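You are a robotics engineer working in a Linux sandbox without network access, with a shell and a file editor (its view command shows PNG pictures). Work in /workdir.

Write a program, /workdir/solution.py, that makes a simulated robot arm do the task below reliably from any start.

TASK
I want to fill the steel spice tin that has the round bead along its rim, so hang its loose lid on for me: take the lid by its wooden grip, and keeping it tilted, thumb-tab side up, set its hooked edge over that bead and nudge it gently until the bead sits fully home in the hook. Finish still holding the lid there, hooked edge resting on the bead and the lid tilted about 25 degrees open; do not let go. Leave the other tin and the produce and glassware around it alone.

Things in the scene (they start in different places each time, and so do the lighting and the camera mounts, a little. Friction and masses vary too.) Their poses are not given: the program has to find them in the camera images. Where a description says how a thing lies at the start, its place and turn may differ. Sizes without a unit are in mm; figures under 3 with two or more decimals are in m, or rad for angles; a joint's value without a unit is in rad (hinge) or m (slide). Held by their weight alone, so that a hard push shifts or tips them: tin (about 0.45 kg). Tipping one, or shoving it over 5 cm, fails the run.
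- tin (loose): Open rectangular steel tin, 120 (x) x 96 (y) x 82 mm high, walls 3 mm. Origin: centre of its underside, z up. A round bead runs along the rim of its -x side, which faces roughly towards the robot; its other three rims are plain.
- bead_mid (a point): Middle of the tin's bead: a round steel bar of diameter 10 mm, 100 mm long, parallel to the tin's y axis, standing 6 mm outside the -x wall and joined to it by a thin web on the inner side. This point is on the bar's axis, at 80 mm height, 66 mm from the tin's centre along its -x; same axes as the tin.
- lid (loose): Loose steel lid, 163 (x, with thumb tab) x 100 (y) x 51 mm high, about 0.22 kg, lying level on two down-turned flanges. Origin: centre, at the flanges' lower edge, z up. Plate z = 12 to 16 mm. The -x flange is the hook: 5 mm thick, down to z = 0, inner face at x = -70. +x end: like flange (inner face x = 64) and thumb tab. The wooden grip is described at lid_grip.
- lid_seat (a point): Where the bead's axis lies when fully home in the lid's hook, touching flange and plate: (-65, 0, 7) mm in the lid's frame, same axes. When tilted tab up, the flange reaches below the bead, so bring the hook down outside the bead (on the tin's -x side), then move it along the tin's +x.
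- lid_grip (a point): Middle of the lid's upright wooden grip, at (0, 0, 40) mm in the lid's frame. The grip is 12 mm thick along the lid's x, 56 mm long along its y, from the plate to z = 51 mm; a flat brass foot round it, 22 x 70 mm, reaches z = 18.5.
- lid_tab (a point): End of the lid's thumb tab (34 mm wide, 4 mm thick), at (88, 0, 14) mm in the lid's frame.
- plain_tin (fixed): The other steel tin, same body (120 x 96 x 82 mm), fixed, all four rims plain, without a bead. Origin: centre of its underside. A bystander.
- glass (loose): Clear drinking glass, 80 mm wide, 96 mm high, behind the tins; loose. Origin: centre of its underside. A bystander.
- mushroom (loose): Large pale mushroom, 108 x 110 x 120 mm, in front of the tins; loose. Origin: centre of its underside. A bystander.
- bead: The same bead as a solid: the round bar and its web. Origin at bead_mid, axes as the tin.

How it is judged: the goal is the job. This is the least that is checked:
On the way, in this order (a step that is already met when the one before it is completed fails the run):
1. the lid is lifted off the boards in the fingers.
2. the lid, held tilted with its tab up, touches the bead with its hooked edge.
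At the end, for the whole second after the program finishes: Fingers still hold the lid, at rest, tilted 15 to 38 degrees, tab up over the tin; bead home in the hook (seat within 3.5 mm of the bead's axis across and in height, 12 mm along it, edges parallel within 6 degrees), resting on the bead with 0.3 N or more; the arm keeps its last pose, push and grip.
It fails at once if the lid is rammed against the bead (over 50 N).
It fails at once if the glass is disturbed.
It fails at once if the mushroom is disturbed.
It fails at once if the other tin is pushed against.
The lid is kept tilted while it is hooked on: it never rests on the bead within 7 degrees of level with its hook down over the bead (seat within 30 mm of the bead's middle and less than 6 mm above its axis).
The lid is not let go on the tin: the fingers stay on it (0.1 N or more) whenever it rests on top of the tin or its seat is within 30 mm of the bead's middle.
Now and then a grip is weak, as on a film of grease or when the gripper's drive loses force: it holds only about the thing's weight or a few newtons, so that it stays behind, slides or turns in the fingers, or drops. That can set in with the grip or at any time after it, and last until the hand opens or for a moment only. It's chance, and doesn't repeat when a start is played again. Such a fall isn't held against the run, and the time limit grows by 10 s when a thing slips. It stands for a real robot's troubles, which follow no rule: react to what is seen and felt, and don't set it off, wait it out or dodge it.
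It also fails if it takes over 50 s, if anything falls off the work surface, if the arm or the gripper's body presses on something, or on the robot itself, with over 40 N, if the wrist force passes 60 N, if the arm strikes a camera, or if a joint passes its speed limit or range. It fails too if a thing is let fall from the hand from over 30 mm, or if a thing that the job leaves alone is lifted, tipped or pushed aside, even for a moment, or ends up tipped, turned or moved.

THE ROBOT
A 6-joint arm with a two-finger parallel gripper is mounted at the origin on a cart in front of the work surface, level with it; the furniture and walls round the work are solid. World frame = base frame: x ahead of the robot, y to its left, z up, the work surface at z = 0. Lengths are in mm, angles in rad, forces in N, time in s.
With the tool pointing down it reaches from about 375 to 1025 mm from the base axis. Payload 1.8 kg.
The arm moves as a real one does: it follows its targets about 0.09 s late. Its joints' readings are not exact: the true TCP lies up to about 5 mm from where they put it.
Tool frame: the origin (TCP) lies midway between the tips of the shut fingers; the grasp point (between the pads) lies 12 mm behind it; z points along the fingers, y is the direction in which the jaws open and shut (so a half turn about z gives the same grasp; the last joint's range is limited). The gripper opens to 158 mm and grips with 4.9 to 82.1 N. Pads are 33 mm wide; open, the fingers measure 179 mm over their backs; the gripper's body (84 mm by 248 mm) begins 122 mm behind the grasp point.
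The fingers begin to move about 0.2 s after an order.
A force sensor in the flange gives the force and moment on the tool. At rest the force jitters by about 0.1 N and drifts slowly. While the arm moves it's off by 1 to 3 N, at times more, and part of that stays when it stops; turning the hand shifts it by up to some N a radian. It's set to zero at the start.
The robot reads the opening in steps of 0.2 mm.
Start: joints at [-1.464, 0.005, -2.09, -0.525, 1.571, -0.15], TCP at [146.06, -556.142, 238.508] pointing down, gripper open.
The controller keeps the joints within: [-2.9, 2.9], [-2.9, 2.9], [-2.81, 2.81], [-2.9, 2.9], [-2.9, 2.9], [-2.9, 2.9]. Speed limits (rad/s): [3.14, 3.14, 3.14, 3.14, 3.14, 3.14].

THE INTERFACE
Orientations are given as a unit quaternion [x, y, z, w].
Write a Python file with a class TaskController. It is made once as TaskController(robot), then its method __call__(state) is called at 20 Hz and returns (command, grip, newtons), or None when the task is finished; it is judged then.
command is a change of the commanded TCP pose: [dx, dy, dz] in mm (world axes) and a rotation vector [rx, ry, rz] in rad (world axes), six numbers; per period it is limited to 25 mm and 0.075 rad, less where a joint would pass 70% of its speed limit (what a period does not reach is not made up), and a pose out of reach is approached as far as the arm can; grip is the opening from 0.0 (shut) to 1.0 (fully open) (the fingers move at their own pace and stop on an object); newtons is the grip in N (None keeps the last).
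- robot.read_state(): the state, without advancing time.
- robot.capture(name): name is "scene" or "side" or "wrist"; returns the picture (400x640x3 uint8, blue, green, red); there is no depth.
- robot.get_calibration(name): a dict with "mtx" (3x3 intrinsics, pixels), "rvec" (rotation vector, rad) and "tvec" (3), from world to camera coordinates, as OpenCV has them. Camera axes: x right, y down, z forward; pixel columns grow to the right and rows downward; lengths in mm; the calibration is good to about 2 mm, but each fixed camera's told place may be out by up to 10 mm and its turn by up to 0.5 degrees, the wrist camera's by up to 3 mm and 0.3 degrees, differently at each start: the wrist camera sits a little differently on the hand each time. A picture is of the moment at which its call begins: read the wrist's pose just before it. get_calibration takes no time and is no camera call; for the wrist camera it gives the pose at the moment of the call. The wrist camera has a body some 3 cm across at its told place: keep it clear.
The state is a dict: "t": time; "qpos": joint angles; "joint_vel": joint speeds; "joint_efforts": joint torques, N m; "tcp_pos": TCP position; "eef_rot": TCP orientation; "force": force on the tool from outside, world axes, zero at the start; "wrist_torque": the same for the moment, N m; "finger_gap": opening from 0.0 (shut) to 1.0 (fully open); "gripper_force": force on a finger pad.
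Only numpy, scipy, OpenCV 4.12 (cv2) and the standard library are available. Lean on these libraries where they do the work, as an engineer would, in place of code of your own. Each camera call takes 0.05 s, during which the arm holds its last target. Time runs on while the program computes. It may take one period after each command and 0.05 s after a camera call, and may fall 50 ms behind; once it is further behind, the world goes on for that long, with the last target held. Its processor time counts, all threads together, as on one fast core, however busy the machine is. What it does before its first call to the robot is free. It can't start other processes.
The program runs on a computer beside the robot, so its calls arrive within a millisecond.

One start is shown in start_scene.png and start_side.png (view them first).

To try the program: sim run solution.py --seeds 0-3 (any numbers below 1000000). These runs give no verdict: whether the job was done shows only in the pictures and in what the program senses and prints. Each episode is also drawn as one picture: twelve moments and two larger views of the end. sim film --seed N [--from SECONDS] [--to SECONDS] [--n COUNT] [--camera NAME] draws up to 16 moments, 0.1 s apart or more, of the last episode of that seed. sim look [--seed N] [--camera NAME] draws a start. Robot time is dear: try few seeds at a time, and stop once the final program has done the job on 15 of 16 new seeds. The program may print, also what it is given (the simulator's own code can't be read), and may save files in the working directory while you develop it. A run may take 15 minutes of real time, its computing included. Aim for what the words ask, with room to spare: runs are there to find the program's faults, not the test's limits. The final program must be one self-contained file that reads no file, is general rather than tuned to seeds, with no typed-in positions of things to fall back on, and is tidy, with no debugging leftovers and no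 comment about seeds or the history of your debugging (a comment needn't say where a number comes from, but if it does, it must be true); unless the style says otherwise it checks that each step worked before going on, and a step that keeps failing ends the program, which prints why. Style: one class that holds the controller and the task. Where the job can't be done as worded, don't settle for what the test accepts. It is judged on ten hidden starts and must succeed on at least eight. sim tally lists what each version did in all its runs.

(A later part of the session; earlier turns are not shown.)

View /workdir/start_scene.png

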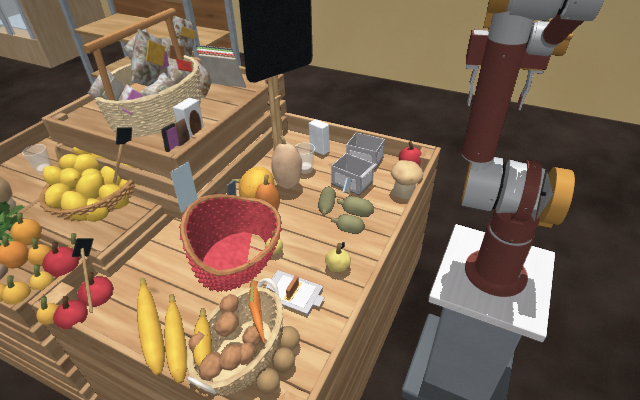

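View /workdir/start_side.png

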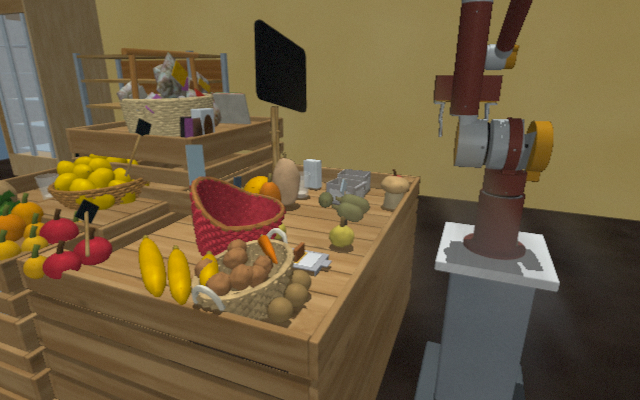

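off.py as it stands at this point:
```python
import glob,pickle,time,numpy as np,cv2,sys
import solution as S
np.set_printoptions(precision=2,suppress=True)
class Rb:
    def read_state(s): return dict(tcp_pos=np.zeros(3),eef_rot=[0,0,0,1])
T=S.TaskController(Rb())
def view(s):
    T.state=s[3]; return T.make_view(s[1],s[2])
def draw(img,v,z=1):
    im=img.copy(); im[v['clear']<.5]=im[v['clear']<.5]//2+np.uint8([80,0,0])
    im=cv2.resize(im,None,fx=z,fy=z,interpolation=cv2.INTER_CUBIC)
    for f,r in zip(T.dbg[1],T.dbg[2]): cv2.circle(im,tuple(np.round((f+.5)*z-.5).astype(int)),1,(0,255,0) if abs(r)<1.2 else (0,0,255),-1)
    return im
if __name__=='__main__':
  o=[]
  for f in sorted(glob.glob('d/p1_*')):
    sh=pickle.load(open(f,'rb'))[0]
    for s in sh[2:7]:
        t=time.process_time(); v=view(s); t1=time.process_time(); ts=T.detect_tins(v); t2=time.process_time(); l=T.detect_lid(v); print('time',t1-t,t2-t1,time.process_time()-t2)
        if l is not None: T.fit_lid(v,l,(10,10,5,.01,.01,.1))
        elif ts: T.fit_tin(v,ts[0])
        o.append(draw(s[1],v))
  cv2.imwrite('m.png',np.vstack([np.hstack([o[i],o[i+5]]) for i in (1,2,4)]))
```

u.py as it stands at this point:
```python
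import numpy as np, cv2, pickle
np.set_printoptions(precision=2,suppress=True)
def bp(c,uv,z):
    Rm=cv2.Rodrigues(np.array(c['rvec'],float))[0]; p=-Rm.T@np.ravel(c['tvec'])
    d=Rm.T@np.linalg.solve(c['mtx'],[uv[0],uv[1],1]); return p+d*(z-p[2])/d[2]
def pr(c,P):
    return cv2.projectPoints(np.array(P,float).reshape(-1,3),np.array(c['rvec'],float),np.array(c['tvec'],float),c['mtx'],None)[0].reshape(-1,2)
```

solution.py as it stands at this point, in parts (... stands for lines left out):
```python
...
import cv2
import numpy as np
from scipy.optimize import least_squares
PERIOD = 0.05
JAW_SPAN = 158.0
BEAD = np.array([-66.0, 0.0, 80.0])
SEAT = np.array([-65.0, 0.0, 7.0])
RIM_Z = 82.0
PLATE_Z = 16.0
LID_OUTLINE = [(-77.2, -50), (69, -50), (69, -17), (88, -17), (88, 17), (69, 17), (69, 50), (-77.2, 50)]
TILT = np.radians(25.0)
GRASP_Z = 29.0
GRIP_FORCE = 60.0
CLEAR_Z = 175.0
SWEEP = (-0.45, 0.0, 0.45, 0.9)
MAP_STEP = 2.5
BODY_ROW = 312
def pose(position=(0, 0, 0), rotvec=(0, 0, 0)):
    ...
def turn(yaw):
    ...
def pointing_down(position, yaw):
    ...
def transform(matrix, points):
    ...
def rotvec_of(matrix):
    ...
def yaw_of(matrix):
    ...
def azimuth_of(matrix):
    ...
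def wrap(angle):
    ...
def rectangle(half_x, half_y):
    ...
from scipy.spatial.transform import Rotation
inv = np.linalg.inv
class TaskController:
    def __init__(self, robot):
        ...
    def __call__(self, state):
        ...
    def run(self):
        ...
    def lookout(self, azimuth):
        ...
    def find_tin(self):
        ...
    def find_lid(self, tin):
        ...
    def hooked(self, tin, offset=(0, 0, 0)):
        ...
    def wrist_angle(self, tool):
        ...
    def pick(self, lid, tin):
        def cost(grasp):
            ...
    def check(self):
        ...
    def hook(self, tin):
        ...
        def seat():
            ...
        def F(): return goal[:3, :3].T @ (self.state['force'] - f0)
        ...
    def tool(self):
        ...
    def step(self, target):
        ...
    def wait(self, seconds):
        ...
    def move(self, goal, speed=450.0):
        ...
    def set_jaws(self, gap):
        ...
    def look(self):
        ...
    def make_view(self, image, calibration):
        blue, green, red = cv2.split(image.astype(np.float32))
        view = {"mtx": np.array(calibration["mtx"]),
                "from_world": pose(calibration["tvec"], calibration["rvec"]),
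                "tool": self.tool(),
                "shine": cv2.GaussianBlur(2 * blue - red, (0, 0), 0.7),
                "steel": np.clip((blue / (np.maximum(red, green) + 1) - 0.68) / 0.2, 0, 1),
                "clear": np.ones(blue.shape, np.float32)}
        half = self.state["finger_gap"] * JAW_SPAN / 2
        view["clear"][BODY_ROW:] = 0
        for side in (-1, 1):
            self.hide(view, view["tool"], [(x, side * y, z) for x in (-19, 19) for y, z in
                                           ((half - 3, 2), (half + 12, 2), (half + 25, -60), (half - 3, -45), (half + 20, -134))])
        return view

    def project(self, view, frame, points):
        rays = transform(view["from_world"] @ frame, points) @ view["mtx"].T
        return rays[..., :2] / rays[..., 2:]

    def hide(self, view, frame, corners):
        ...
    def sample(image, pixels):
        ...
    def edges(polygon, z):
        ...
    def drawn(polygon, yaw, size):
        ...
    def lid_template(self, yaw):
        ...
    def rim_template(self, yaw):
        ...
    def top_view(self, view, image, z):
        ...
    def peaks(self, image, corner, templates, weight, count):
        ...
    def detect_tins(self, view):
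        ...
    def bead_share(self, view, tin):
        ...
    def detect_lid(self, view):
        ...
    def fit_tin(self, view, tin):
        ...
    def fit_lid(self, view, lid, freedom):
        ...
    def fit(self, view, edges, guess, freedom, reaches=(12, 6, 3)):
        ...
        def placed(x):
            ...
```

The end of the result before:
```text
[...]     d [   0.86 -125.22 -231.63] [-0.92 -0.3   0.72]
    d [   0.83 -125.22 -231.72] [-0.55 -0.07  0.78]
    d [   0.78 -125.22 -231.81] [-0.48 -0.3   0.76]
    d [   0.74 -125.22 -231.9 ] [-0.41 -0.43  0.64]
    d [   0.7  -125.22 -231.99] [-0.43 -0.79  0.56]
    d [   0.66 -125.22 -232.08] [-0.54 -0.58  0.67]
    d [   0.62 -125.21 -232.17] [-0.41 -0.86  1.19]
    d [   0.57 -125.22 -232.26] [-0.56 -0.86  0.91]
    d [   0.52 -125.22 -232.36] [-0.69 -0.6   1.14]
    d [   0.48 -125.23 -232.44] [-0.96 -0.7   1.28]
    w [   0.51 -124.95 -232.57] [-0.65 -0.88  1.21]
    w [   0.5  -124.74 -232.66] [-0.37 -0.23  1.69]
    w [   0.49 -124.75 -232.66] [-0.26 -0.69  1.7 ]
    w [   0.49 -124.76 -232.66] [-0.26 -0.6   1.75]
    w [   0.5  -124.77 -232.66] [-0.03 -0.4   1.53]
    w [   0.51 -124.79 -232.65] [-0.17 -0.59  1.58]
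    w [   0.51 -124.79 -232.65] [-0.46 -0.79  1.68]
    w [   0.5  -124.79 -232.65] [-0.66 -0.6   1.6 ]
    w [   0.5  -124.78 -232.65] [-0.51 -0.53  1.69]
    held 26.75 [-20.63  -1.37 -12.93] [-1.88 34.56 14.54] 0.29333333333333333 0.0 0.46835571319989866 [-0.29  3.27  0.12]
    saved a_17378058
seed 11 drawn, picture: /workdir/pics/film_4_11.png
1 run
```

```bash
cd /workdir; cat > o3.py <<'E'
from off import *
sh,log=pickle.load(open(sys.argv[1],'rb'))
for st,tg in log:
    if float(sys.argv[2])<st['t']<float(sys.argv[3]): print('%.2f'%st['t'],st['tcp_pos'],st['tcp_pos']-tg[:3,3],st['force'],'%.1f %.1f'%(st['gripper_force'],st['finger_gap']*158))
ids=eval(sys.argv[4]) if len(sys.argv)>4 else []
o=[]
for i in ids:
    v=view(sh[i]); im=sh[i][1].copy(); cs=cv2.findContours((v['clear']<.5).astype(np.uint8),cv2.RETR_LIST,cv2.CHAIN_APPROX_NONE)[0]; cv2.drawContours(im,cs,-1,(255,0,0),1); cv2.putText(im,'%d %.2f'%(i,sh[i][3]['t']),(5,390),0,.6,(255,255,255)); o.append(im)
if o:
    if len(o)%2:o.append(o[-1]*0)
    cv2.imwrite('m.png',np.vstack([np.hstack(o[i:i+2]) for i in range(0,len(o),2)]))
E
python3 o3.py d/a_17378058.pkl 6.5 10.3 [1,3,4,5,6,8]
```

View /workdir/m.png

```text
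6.55 [516.51 164.05 174.78] [-0.3  -0.44 -0.4 ] [1.31 1.99 0.74] 0.0 158.0
6.60 [516.52 163.94 174.71] [-0.28 -0.54 -0.48] [1.35 1.98 0.34] 0.0 158.0
6.65 [516.66 163.82 174.77] [-0.15 -0.67 -0.41] [1.42 2.11 0.46] 0.0 158.0
6.70 [516.7  163.74 174.77] [-0.11 -0.74 -0.41] [1.36 2.09 0.43] 0.0 158.0
6.75 [516.61 163.68 174.67] [-0.2  -0.81 -0.51] [1.1  2.19 0.79] 0.0 151.4
6.80 [516.53 163.6  174.58] [-0.28 -0.88 -0.6 ] [ 1.39  1.75 -0.02] 0.0 139.4
6.85 [516.5  163.58 174.55] [-0.31 -0.91 -0.63] [1.51 2.14 0.13] 0.0 125.5
6.90 [516.49 163.56 174.54] [-0.32 -0.93 -0.65] [1.3  1.76 0.27] 0.0 110.8
6.95 [516.47 163.54 174.51] [-0.34 -0.95 -0.67] [ 1.37  2.31 -0.05] 0.0 95.9
7.00 [516.45 163.53 174.49] [-0.36 -0.96 -0.69] [1.83 2.28 0.15] 0.0 81.0
7.05 [516.44 163.53 174.48] [-0.37 -0.96 -0.7 ] [1.14 2.38 0.3 ] 0.0 66.0
7.10 [516.44 163.52 174.48] [-0.37 -0.97 -0.7 ] [1.11 1.86 0.18] 0.0 52.6
7.15 [516.43 163.52 174.47] [-0.38 -0.97 -0.71] [1.59 2.46 0.25] 0.0 47.0
7.20 [516.4  163.51 174.5 ] [-0.41 -0.98 -0.68] [1.4  2.21 0.06] 0.0 45.1
7.25 [516.43 163.5  174.74] [-0.37 -0.99 -0.45] [1.54 2.5  0.4 ] 0.0 44.3
7.30 [516.57 163.57 174.99] [-0.24 -0.92 -0.19] [1.38 1.94 0.42] 0.0 44.2
7.35 [516.56 163.5  175.07] [-0.25 -0.99 -0.11] [1.63 2.1  0.08] 0.0 44.0
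7.40 [516.51 163.54 175.07] [-0.3  -0.95 -0.12] [1.4  2.38 0.22] 0.0 44.0
7.45 [516.55 163.54 175.13] [-0.25 -0.95  0.83] [1.52 2.23 0.28] 0.0 44.0
7.50 [516.94 163.58 175.32] [ 0.17 -0.91  3.54] [1.93 1.85 0.18] 0.0 44.0
7.55 [517.59 163.64 175.5 ] [ 0.85 -0.86  7.73] [0.85 1.18 0.99] 0.0 44.0
7.60 [518.72 164.09 174.61] [ 2.03 -0.41 12.17] [1.19 1.17 2.22] 0.0 44.0
7.65 [519.33 164.04 170.74] [ 2.71 -0.47 14.78] [2.55 2.12 3.14] 0.0 44.0
7.70 [518.57 163.67 164.05] [ 2.02 -0.85 15.55] [1.62 1.27 2.07] 0.0 44.0
7.75 [517.57 163.86 156.28] [ 1.11 -0.67 16.08] [1.45 1.14 1.2 ] 0.0 44.0
7.80 [517.43 163.72 148.35] [ 1.06 -0.82 17.1 ] [1.9  1.49 1.15] 0.0 44.0
7.85 [517.68 163.62 139.96] [ 1.4  -0.93 18.15] [1.88 1.56 1.21] 0.0 44.0
7.90 [517.66 163.81 130.85] [ 1.48 -0.75 18.82] [0.42 0.98 1.17] 0.0 44.0
7.95 [517.55 163.71 121.15] [ 1.46 -0.86 19.06] [0.52 2.67 0.85] 0.0 44.0
8.00 [517.44 163.6  111.16] [ 1.45 -0.98 19.01] [1.29 1.77 1.58] 0.0 44.0
8.05 [517.32 163.71 101.11] [ 1.43 -0.89 18.73] [0.79 0.94 0.46] 0.0 44.0
8.10 [517.26 163.64  91.11] [ 1.46 -0.97 18.18] [1.56 1.49 0.89] 0.0 44.0
8.15 [517.19 163.57  81.32] [ 1.48 -1.05 17.34] [ 2.87  1.86 -0.1 ] 0.0 44.0
8.20 [517.07 163.62  71.9 ] [ 1.44 -1.   16.21] [ 1.8   1.56 -0.26] 0.0 44.0
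8.25 [516.96 163.56  63.02] [ 1.41 -1.07 14.8 ] [1.13 1.08 0.09] 0.0 44.0
8.30 [516.85 163.5   54.84] [ 1.37 -1.14 13.1 ] [ 1.58  1.08 -0.05] 0.0 44.0
8.35 [516.71 163.53  47.53] [ 1.27 -1.12 11.12] [ 1.59  1.11 -0.83] 0.0 44.0
8.40 [516.57 163.48  41.26] [ 1.18 -1.18  8.86] [ 1.61  1.5  -0.3 ] 0.0 44.0
8.45 [516.43 163.42  36.19] [ 1.06 -1.24  6.32] [ 1.01  1.38 -0.36] 0.0 44.0
8.50 [516.25 163.42  32.49] [ 0.88 -1.24  3.49] [ 2.28  1.56 -1.11] 0.0 44.0
8.55 [515.93 163.35  30.23] [ 0.57 -1.31  1.23] [ 1.46  1.31 -0.75] 0.0 44.0
8.60 [515.85 163.36  29.54] [ 0.49 -1.3   0.54] [ 1.06  1.41 -0.64] 0.0 44.0
8.65 [516.31 163.54  29.95] [ 0.95 -1.12  0.95] [1.29 1.67 0.11] 0.0 44.0
8.70 [516.82 163.61  30.3 ] [ 1.46 -1.05  1.3 ] [1.73 1.8  0.72] 0.0 44.0
8.75 [516.55 163.44  30.06] [ 1.19 -1.22  1.06] [ 1.18  1.49 -0.2 ] 0.0 44.0
8.80 [516.25 163.52  29.9 ] [ 0.89 -1.14  0.9 ] [1.25 1.75 0.18] 0.0 44.0
8.85 [516.22 163.52  29.94] [ 0.86 -1.14  0.94] [0.96 1.4  0.32] 0.0 44.0
8.95 [515.92 163.43  29.73] [-0.3  -0.08 -0.21] [1.37 1.36 0.3 ] 0.0 44.0
9.00 [515.87 163.47  29.74] [-0.35 -0.04 -0.21] [1.68 1.51 0.11] 0.0 44.0
9.05 [515.88 163.4   29.72] [-0.34 -0.11 -0.22] [1.33 1.61 0.2 ] 0.0 44.0
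9.10 [515.83 163.41  29.7 ] [-0.39 -0.11 -0.25] [1.41 0.89 0.24] 0.0 44.0
9.15 [515.79 163.45  29.68] [-0.43 -0.06 -0.26] [1.44 1.09 0.21] 0.0 37.5
9.20 [515.79 163.4   29.68] [-0.43 -0.12 -0.27] [1.49 1.04 0.28] 0.0 25.4
9.25 [515.56 164.29  29.6 ] [-0.65  0.77 -0.34] [ 2.27  8.51 -2.45] 24.8 11.9
9.30 [515.83 163.71  29.59] [-0.39  0.19 -0.35] [1.47 2.6  1.27] 60.0 11.9
9.35 [516.   163.41  29.6 ] [-0.22 -0.11 -0.34] [2.73 1.32 0.66] 60.0 11.9
9.40 [515.97 163.48  29.59] [-0.25 -0.04 -0.35] [1.42 1.8  2.91] 60.0 11.9
9.50 [515.95 163.47  29.54] [-0.27 -0.04 -1.43] [2.15 1.52 1.68] 13.6 12.0
9.55 [515.88 163.44  29.46] [-0.34 -0.08 -4.27] [1.83 2.19 1.45] 12.2 12.0
9.60 [515.37 163.37  29.51] [-0.85 -0.15 -8.21] [ 3.44  2.87 -0.97] 12.0 12.0
9.65 [513.37 162.33  30.71] [ -2.84  -1.18 -11.74] [ 3.07  0.74 -2.28] 12.0 12.0
9.70 [511.95 162.71  34.17] [ -4.27  -0.81 -13.27] [ 1.59  0.87 -2.65] 12.0 12.0
9.75 [511.57 163.04  39.34] [ -4.64  -0.47 -12.83] [ 0.97  2.91 -1.07] 12.0 12.0
9.80 [511.31 162.87  44.68] [ -4.9   -0.65 -11.48] [ 0.68  0.59 -1.14] 12.0 11.9
9.85 [511.78 163.14  49.93] [-4.44 -0.38 -8.98] [ 0.51  0.99 -0.05] 11.9 11.7
9.90 [513.3  163.63  55.04] [-2.91  0.11 -4.9 ] [0.24 1.35 1.01] 0.0 5.3
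9.95 [515.22 163.72  58.81] [-0.99  0.21 -1.13] [0.78 1.79 2.27] 0.0 1.9
10.00 [515.92 163.65  60.09] [-0.3   0.13  0.15] [1.67 2.1  0.85] 0.0 0.6
10.05 [515.12 163.6   59.48] [-1.09  0.08 -0.47] [ 1.53  1.64 -0.14] 0.0 0.5
10.10 [514.21 163.25  58.76] [-2.   -0.26 -1.18] [ 1.36  1.85 -0.39] 0.0 0.5
10.15 [514.58 163.48  59.1 ] [-1.64 -0.04 -0.85] [1.8  1.99 0.84] 0.0 0.5
10.20 [515.   163.6   59.44] [-1.21  0.09 -0.5 ] [2.04 1.36 1.3 ] 0.0 0.5
10.25 [514.88 163.43  59.23] [-1.34 -0.09 -0.71] [1.73 1.08 0.7 ] 0.0 0.5
```

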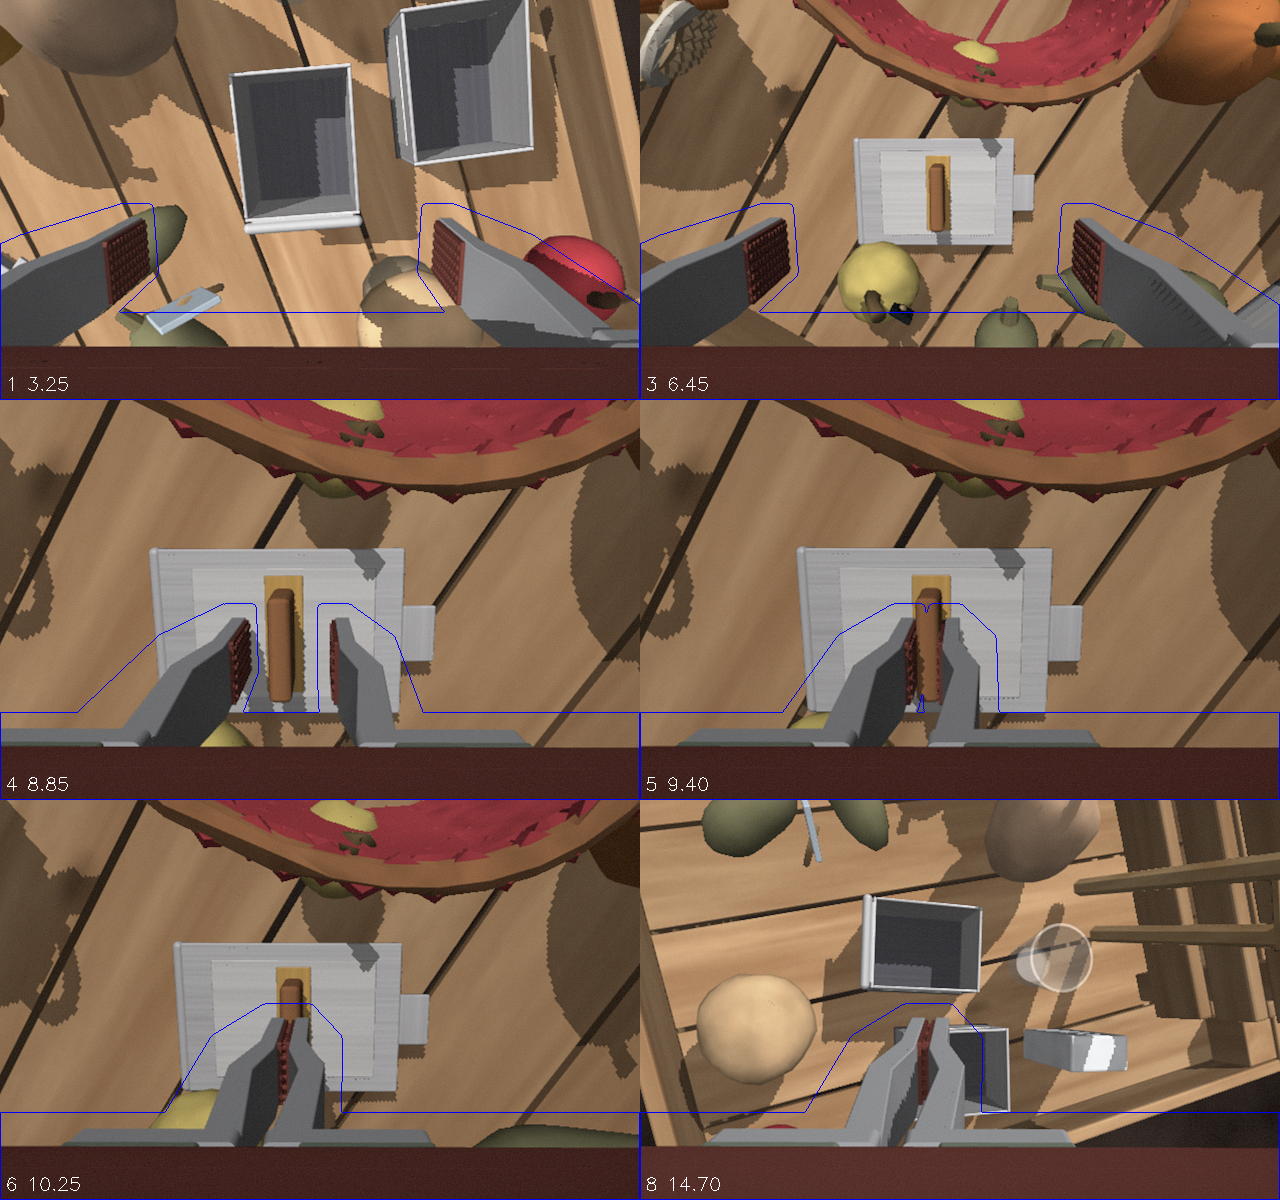

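```bash
cd /workdir; cat > o4.py <<'E'
from u import *
im,c=pickle.load(open('d/p0_scene.pkl','rb'));im2,c2=pickle.load(open('d/p0_side.pkl','rb'))
a=cv2.resize(im[180:340,160:320],None,fx=5,fy=5,interpolation=cv2.INTER_CUBIC);b=cv2.resize(im2[160:320,160:320],None,fx=5,fy=5,interpolation=cv2.INTER_CUBIC)
cv2.imwrite('m.png',np.hstack([a,b]))
E
python3 o4.py
cat > o5.py <<'E'
from off import *
A,B=[pickle.load(open(f,'rb'))[0] for f in sorted(glob.glob('d/p1_*'))]
C=pickle.load(open('d/a_17378058.pkl','rb'))[0]
o=[]
for s in A[2],B[2],C[4]:
    v=view(s); h=s[3]['finger_gap']*79
    im=cv2.resize(s[1],None,fx=2,fy=2)
    for sd in (-1,1):
      for z in (0,-20,-40):
        p=T.project(v,v['tool'],[(-16,sd*h,z),(16,sd*h,z)])*2+.5; cv2.line(im,tuple(p[0].astype(int)),tuple(p[1].astype(int)),(0,255,0))
    o.append(im[380:720])
cv2.imwrite('m2.png',np.vstack(o))
E
python3 o5.py
```

View /workdir/m.png

View /workdir/m2.png

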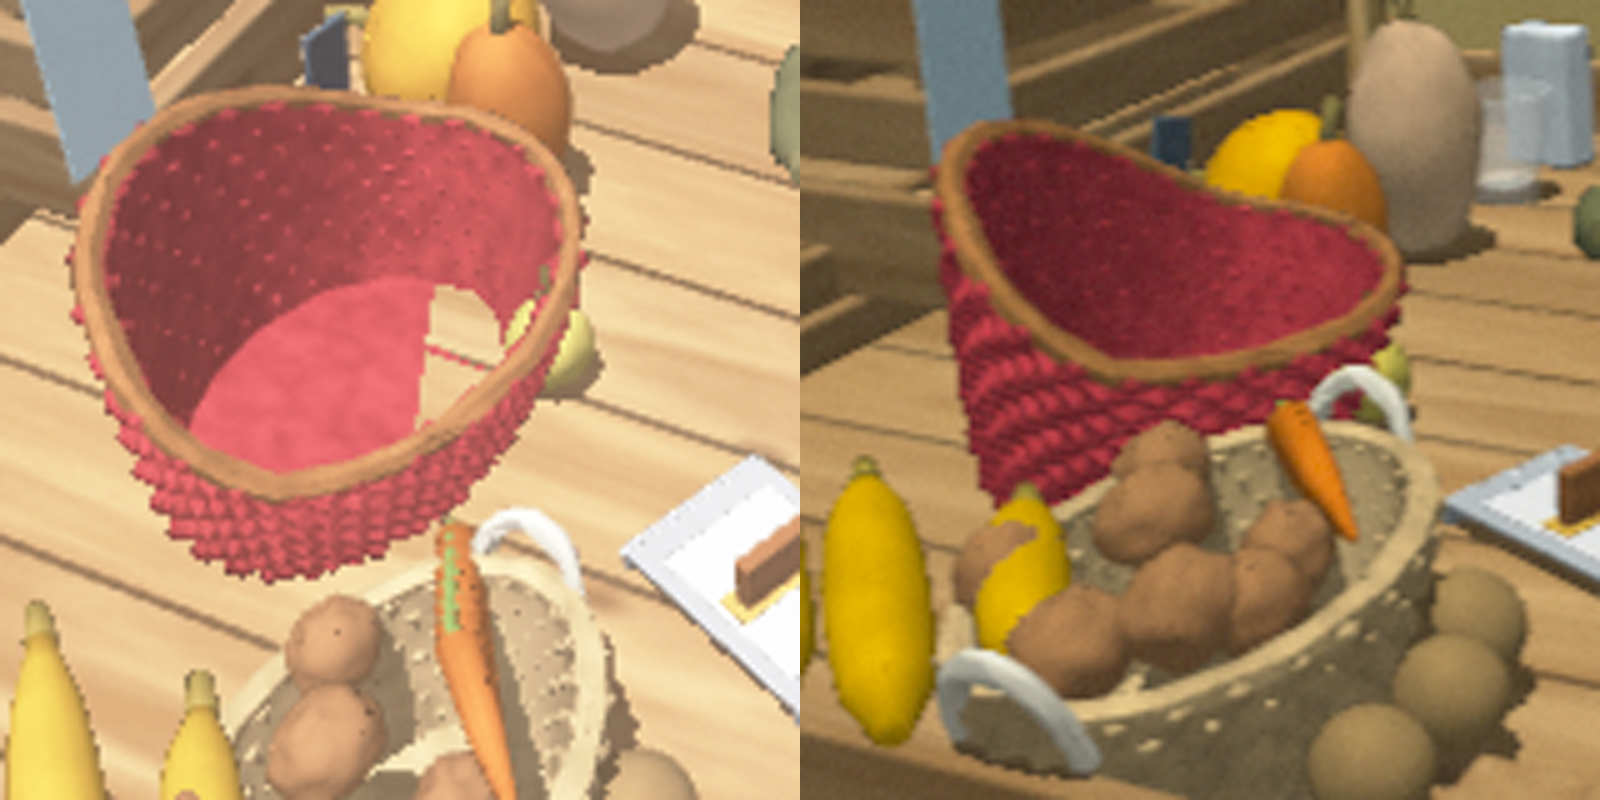

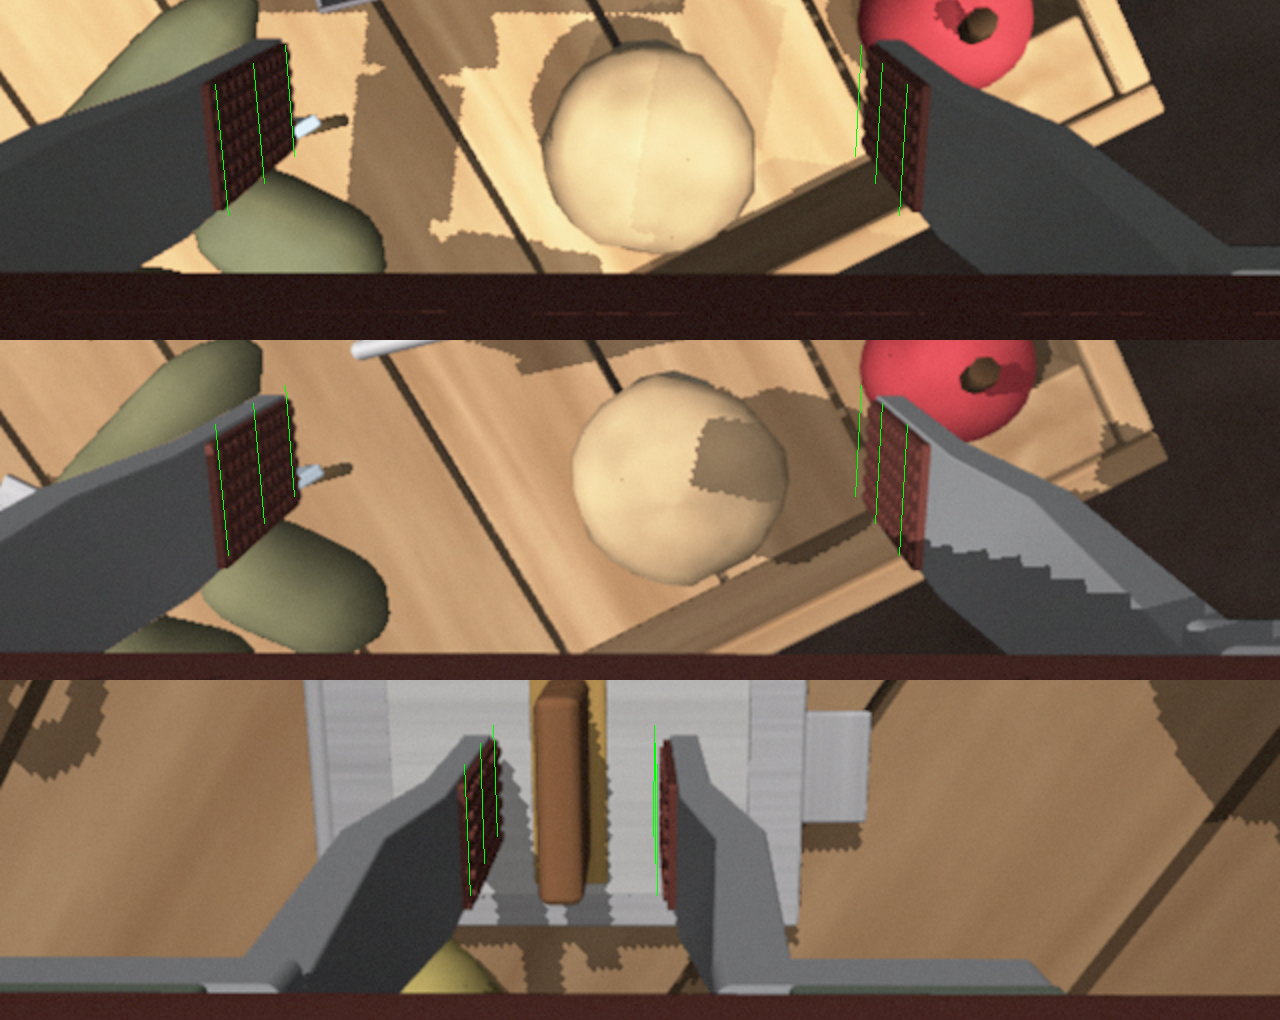

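```bash
cd /workdir; cat > o4.py <<'E'
from u import *
from off import *
im,c=pickle.load(open('d/p0_scene.pkl','rb'));im2,c2=pickle.load(open('d/p0_side.pkl','rb'))
A,B=[pickle.load(open(f,'rb'))[0] for f in sorted(glob.glob('d/p1_*'))]
C=pickle.load(open('d/a_17378058.pkl','rb'))[0]
rim=np.array([(275,488),(400,462),(480,405),(540,315),(570,225),(540,160),(470,112)])/5+(160,180)
rim2=np.array([(310,367),(400,368),(500,345),(580,300),(597,265),(560,228),(440,200)])/5+(160,160)
den=lambda r:np.vstack([np.linspace(a,b,30) for a,b in zip(r,r[1:])])
for uv in [(190,15),(250,62),(330,92),(400,97),(470,75),(520,20)]:
    out=[]
    for cc,r in (c,rim),(c2,rim2):
        zs=np.arange(80,220); d=[np.min(np.linalg.norm(den(r)-pr(cc,bp(C[3][2],uv,z)),axis=1)) for z in zs]; z=zs[np.argmin(d)]; out.append(bp(C[3][2],uv,z))
    print(uv,out)
def tri(c,a,c2,b):
    P=[k['mtx']@np.c_[cv2.Rodrigues(k['rvec'])[0],k['tvec']] for k in (c,c2)]
    X=cv2.triangulatePoints(P[0],P[1],np.array(a,float),np.array(b,float)); return (X[:3]/X[3]).ravel()
print('handle',tri(c,(160+515/5,180+512/5),c2,(160+555/5,160+368/5)), tri(c,(160+515/5,180+512/5),B[5][2],(197,20)))
print('pear top',tri(c,(340,245),B[6][2],(410,280)))
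print('small sign top',tri(c,(344,178),B[4][2],(348,180)),tri(C[1][2],(150,320),B[4][2],(348,180)))
for s in A[2],A[4],A[6],B[2],B[4],B[6],C[0],C[3]:
    v=view(s); v['clear'][:]=1; h=82
    e=np.array([(x,sd*h,-40,0,sd,0) for sd in (-1,1) for x in np.linspace(-10,10,20)],float)
    f,sh=T.fit(v,e,v['tool'],(.01,10,20,1e-4,1e-4,1e-4)); print((S.inv(v['tool'])@f)[:3,3],sh)
    b,g,r=cv2.split(s[1].astype(float)); print(np.flatnonzero((r>1.45*g).mean(1)<.8).max())
E
python3 o4.py
```

```text
(190, 15) [array([594.94, 300.54,  80.  ]), array([592.58, 277.83, 144.  ])]
(250, 62) [array([589.96, 247.88,  82.  ]), array([589.99, 248.08,  81.  ])]
(330, 92) [array([598.94, 187.4 , 146.  ]), array([602.91, 187.76,  82.  ])]
(400, 97) [array([625.76, 143.8 ,  92.  ]), array([627.42, 142.17,  80.  ])]
(470, 75) [array([666.63, 108.45,  83.  ]), array([667.41, 107.73,  80.  ])]
(520, 20) [array([709.73, 104.39,  97.  ]), array([716.77,  99.86,  80.  ])]
handle [527.07 368.37 100.43] [512.92 376.69 115.74]
pear top [412.89 130.71  50.1 ]
small sign top [485.67 -51.56 144.44] [493.04 -47.8  104.55]
[0. 0. 0.] 0.0
327
[0. 0. 0.] 0.0
327
[-0.  0.  0.] 0.0
327
[ 0. -0. -0.] 0.0
347
[ 0. -0.  0.] 0.0
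347
[ 0. -0. -0.] 0.0
347
[0. 0. 0.] 0.0
347
[0. 0. 0.] 0.0
347
```

```bash
cd /workdir; cat > o4.py <<'E'
from u import *
from off import *
A,B=[pickle.load(open(f,'rb'))[0] for f in sorted(glob.glob('d/p1_*'))]
C=pickle.load(open('d/a_17378058.pkl','rb'))[0]
for s in A[2],A[4],A[6],B[2],B[4],B[6],C[0],C[3]:
    v=view(s); v['clear'][:]=1; h=82
    e=np.array([(x,sd*h,40,0,sd,0) for sd in (-1,1) for x in np.linspace(-10,10,20)],float)
    g=v['tool']@S.pose(rotvec=(np.pi,0,0))
    f,sh=T.fit(v,e,g,(.01,10,20,1e-4,1e-4,1e-4)); print((S.inv(g)@f)[:3,3],sh)
# plane sweep
def sweep(views,centre,half,zs,name):
    o=[]
    for z in zs:
        r=[]
        for s in views:
            v=view(s); P=v['from_world']@S.pose((centre[0]-half,centre[1]-half,z))@np.diag([.8,.8,1,1])
            r.append(cv2.warpPerspective(s[1],v['mtx']@P[:3,[0,1,3]],(int(half*2.5),)*2,flags=17))
        m=np.mean(r,0).astype(np.uint8); cv2.putText(m,str(z),(5,20),0,.7,(255,255,255),2); o.append(m)
    return np.hstack(o)
cv2.imwrite('m.png',np.vstack([sweep([B[5],C[4],C[2]],(620,230),110,[90,105,120,135,150],''),sweep([B[4],C[1]],(490,-90),110,[70,85,100,115,130],''),sweep([B[4],B[6]],(420,170),110,[30,45,60,75,90],''),sweep([B[5],C[3]],(520,380),110,[70,85,100,115,130],'')]))
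E
python3 o4.py
```

View /workdir/m.png

```text
[-0.   -1.11  3.1 ] 1.0
[-0.   -1.14  3.09] 1.0
[-0.   -1.14  3.07] 1.0
[ 0.   -1.57  2.84] 1.0
[-0.   -1.57  2.88] 1.0
[-0.   -1.59  2.9 ] 1.0
[ 0.   -1.55  2.9 ] 1.0
[ 0.   -1.57  2.94] 1.0
```

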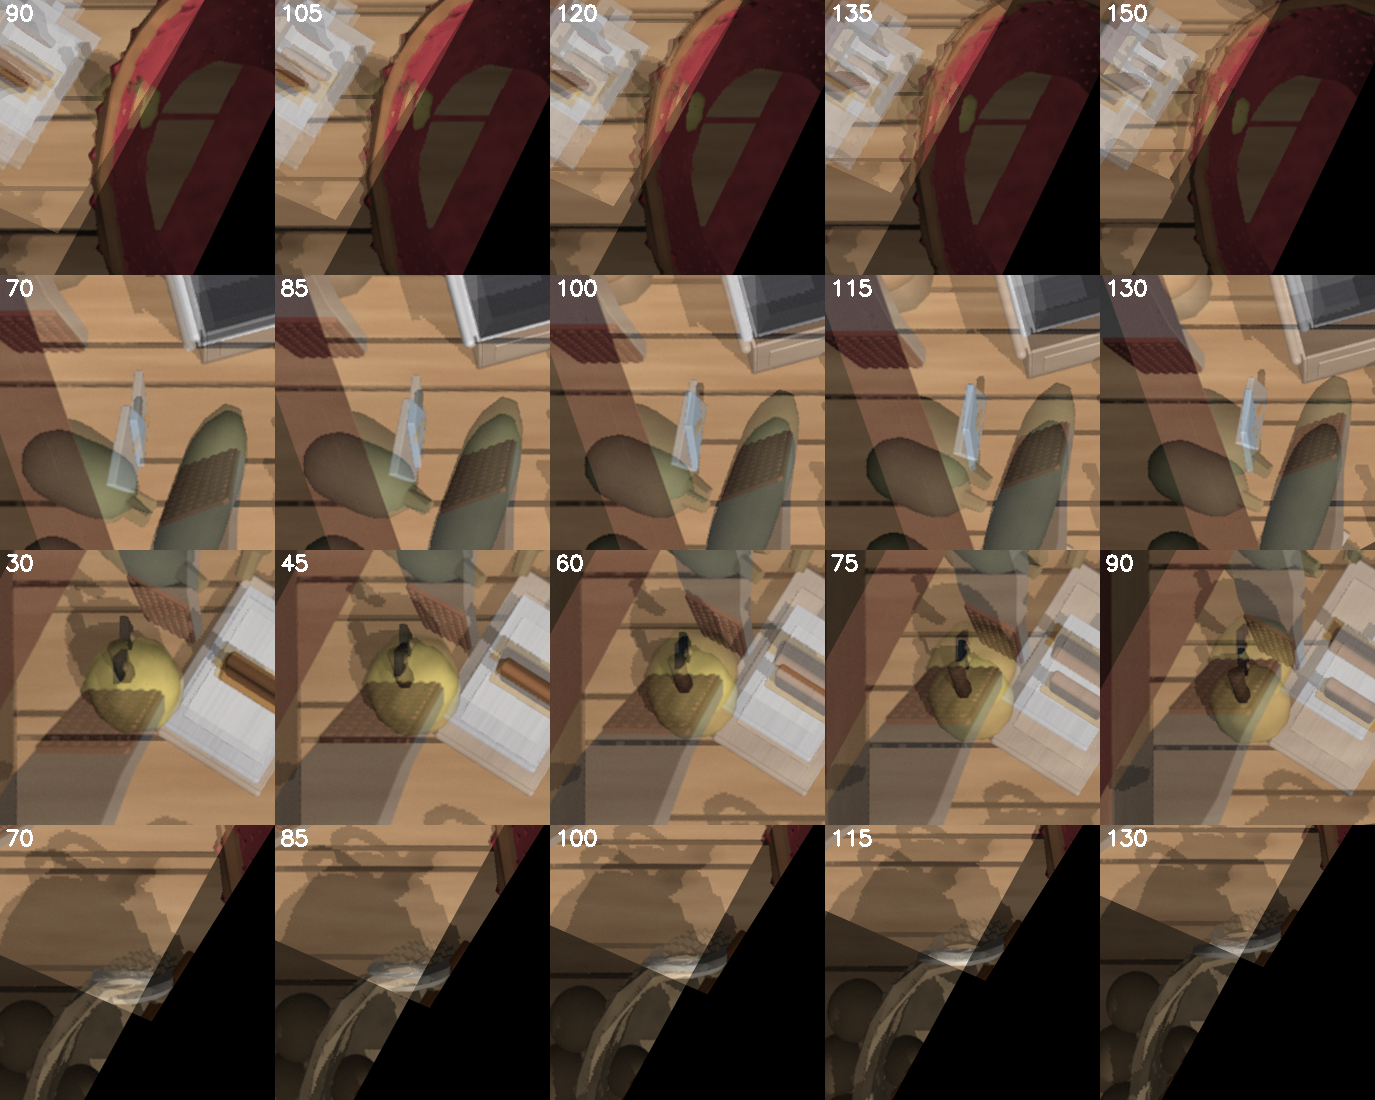

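```bash
cd /workdir; mkdir -p looks; time (for s in $(seq 0 99); do f=$(sim look --seed $s | awk '{print $2}'); mv $f looks/$s.png; done)
cat > o6.py <<'E'
from off import *
from u import *
im0,c=pickle.load(open('d/p0_scene.pkl','rb'))
sift=cv2.SIFT_create(); m=np.zeros((400,640),np.uint8); m[130:,120:430]=255
k0,d0=sift.detectAndCompute(im0,m); out=[]; acc=[]
for s in range(100):
    im=cv2.imread(f'looks/{s}.png'); k,d=sift.detectAndCompute(im,None)
    mm=[a for a,b in cv2.BFMatcher().knnMatch(d0,d,k=2) if a.distance<.75*b.distance]
    H,_=cv2.findHomography(np.float32([k[a.trainIdx].pt for a in mm]),np.float32([k0[a.queryIdx].pt for a in mm]),cv2.RANSAC,2)
    w=cv2.warpPerspective(im,H,(640,400)); T.state=dict(tcp_pos=np.array([500,200,0.]),eef_rot=[0,0,0,1],finger_gap=1)
    v=T.make_view(w,c); v['clear'][:]=1
    cor,st=T.top_view(v,v['steel'],16)
    sc,l=next(T.peaks(st,cor,T.lid_templates,1.,1))
    l,sh=max((T.fit(v,T.lid_edges,l@S.turn(f),(10,10,.1,.001,.001,.1),(4,3,2)) for f in (0,np.pi)),key=lambda f:f[1])
    out.append((s,l,sc,sh))
pickle.dump(out,open('d/lids.pkl','wb'))
C=pickle.load(open('d/a_17378058.pkl','rb'))[0]; B=pickle.load(open(sorted(glob.glob('d/p1_*'))[1],'rb'))[0]
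o=[]
for z in 33,100:
    v=view(C[2]); P=v['from_world']@S.pose((300,0,z))@np.diag([.6,.6,1,1])
    im=cv2.warpPerspective(C[2][1],v['mtx']@P[:3,[0,1,3]],(700,800),flags=17)
    for s,l,sc,sh in out:
        p=(S.transform(l,[(x,y,0) for x,y in S.LID_OUTLINE])[:,:2]-(300,0))/.6
        cv2.polylines(im,[p.astype(np.int32)],True,(255,0,0),1)
    o.append(im)
cv2.imwrite('m.png',np.hstack(o))
for s,l,sc,sh in out:
    P=S.transform(l,T.lid_edges[:,:3])[:,:2]
    dp=np.linalg.norm(P-(417,168),axis=1).min()-38; dh=np.linalg.norm(P-(520,372),axis=1).min(); dr=np.linalg.norm(P-(745,245),axis=1).min()-157
    if min(dp,dh-10,dr)<5 or sh<.5: print(s,l[:2,3],round(np.degrees(S.yaw_of(l))),'%.2f %.2f'%(sc,sh),np.array([dp,dh,dr]))
E
python3 o6.py
```

View /workdir/m.png

```text
5 [506.93 290.66] -106 0.71 0.77 [28.75  4.77 34.32]
6 [412.81 264.59] -20 0.77 0.93 [ 1.53 87.3  87.65]
10 [456.58 327.57] 177 0.69 0.79 [73.3   2.76 58.93]
11 [497.23 175.75] -59 0.71 0.92 [-15.28 108.21  40.95]
12 [441.6 305.9] 30 0.73 0.96 [21.1  13.52 69.9 ]
15 [449.32 327.68] -4 0.69 0.84 [73.61  1.46 61.03]
16 [508.03 274.03] 79 0.70 0.86 [11.55 10.55 31.  ]
28 [464.06 251.  ] 127 0.72 0.93 [-0.53 67.42 40.78]
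40 [468.45 296.55] -115 0.71 0.87 [12.3  12.89 65.81]
42 [461.47 296.75] 59 0.72 0.84 [18.18  6.84 65.8 ]
54 [450.68 308.44] 13 0.75 0.90 [41.14 12.97 59.97]
55 [489.97 275.97] -73 0.67 0.88 [15.61 11.15 31.9 ]
56 [415.85 262.74] 15 0.76 0.97 [ 3.84 67.69 85.03]
57 [463.4  298.68] -87 0.72 0.88 [17.89 10.15 71.61]
58 [512.53 280.19] -97 0.74 0.87 [25.91 14.82 28.06]
70 [420.25 253.38] -12 0.80 0.92 [-3.89 87.48 78.82]
73 [461.16 237.46] 135 0.70 0.93 [-7.62 86.85 40.51]
80 [461.02 308.42] 6 0.73 0.91 [47.48  7.63 46.49]
81 [433.74 340.96] -14 0.72 0.84 [83.65  8.19 80.37]
82 [465.8  330.02] -17 0.66 0.83 [81.21  6.22 46.86]
90 [490.36 231.57] -80 0.71 0.93 [-4.82 56.41 46.17]
93 [473.33 329.47] -21 0.67 0.83 [82.95  6.53 38.99]
96 [474.85 324.02] 149 0.69 0.83 [75.43 14.43 39.47]

real	7m10.574s
user	0m6.526s
sys	0m2.793s
```

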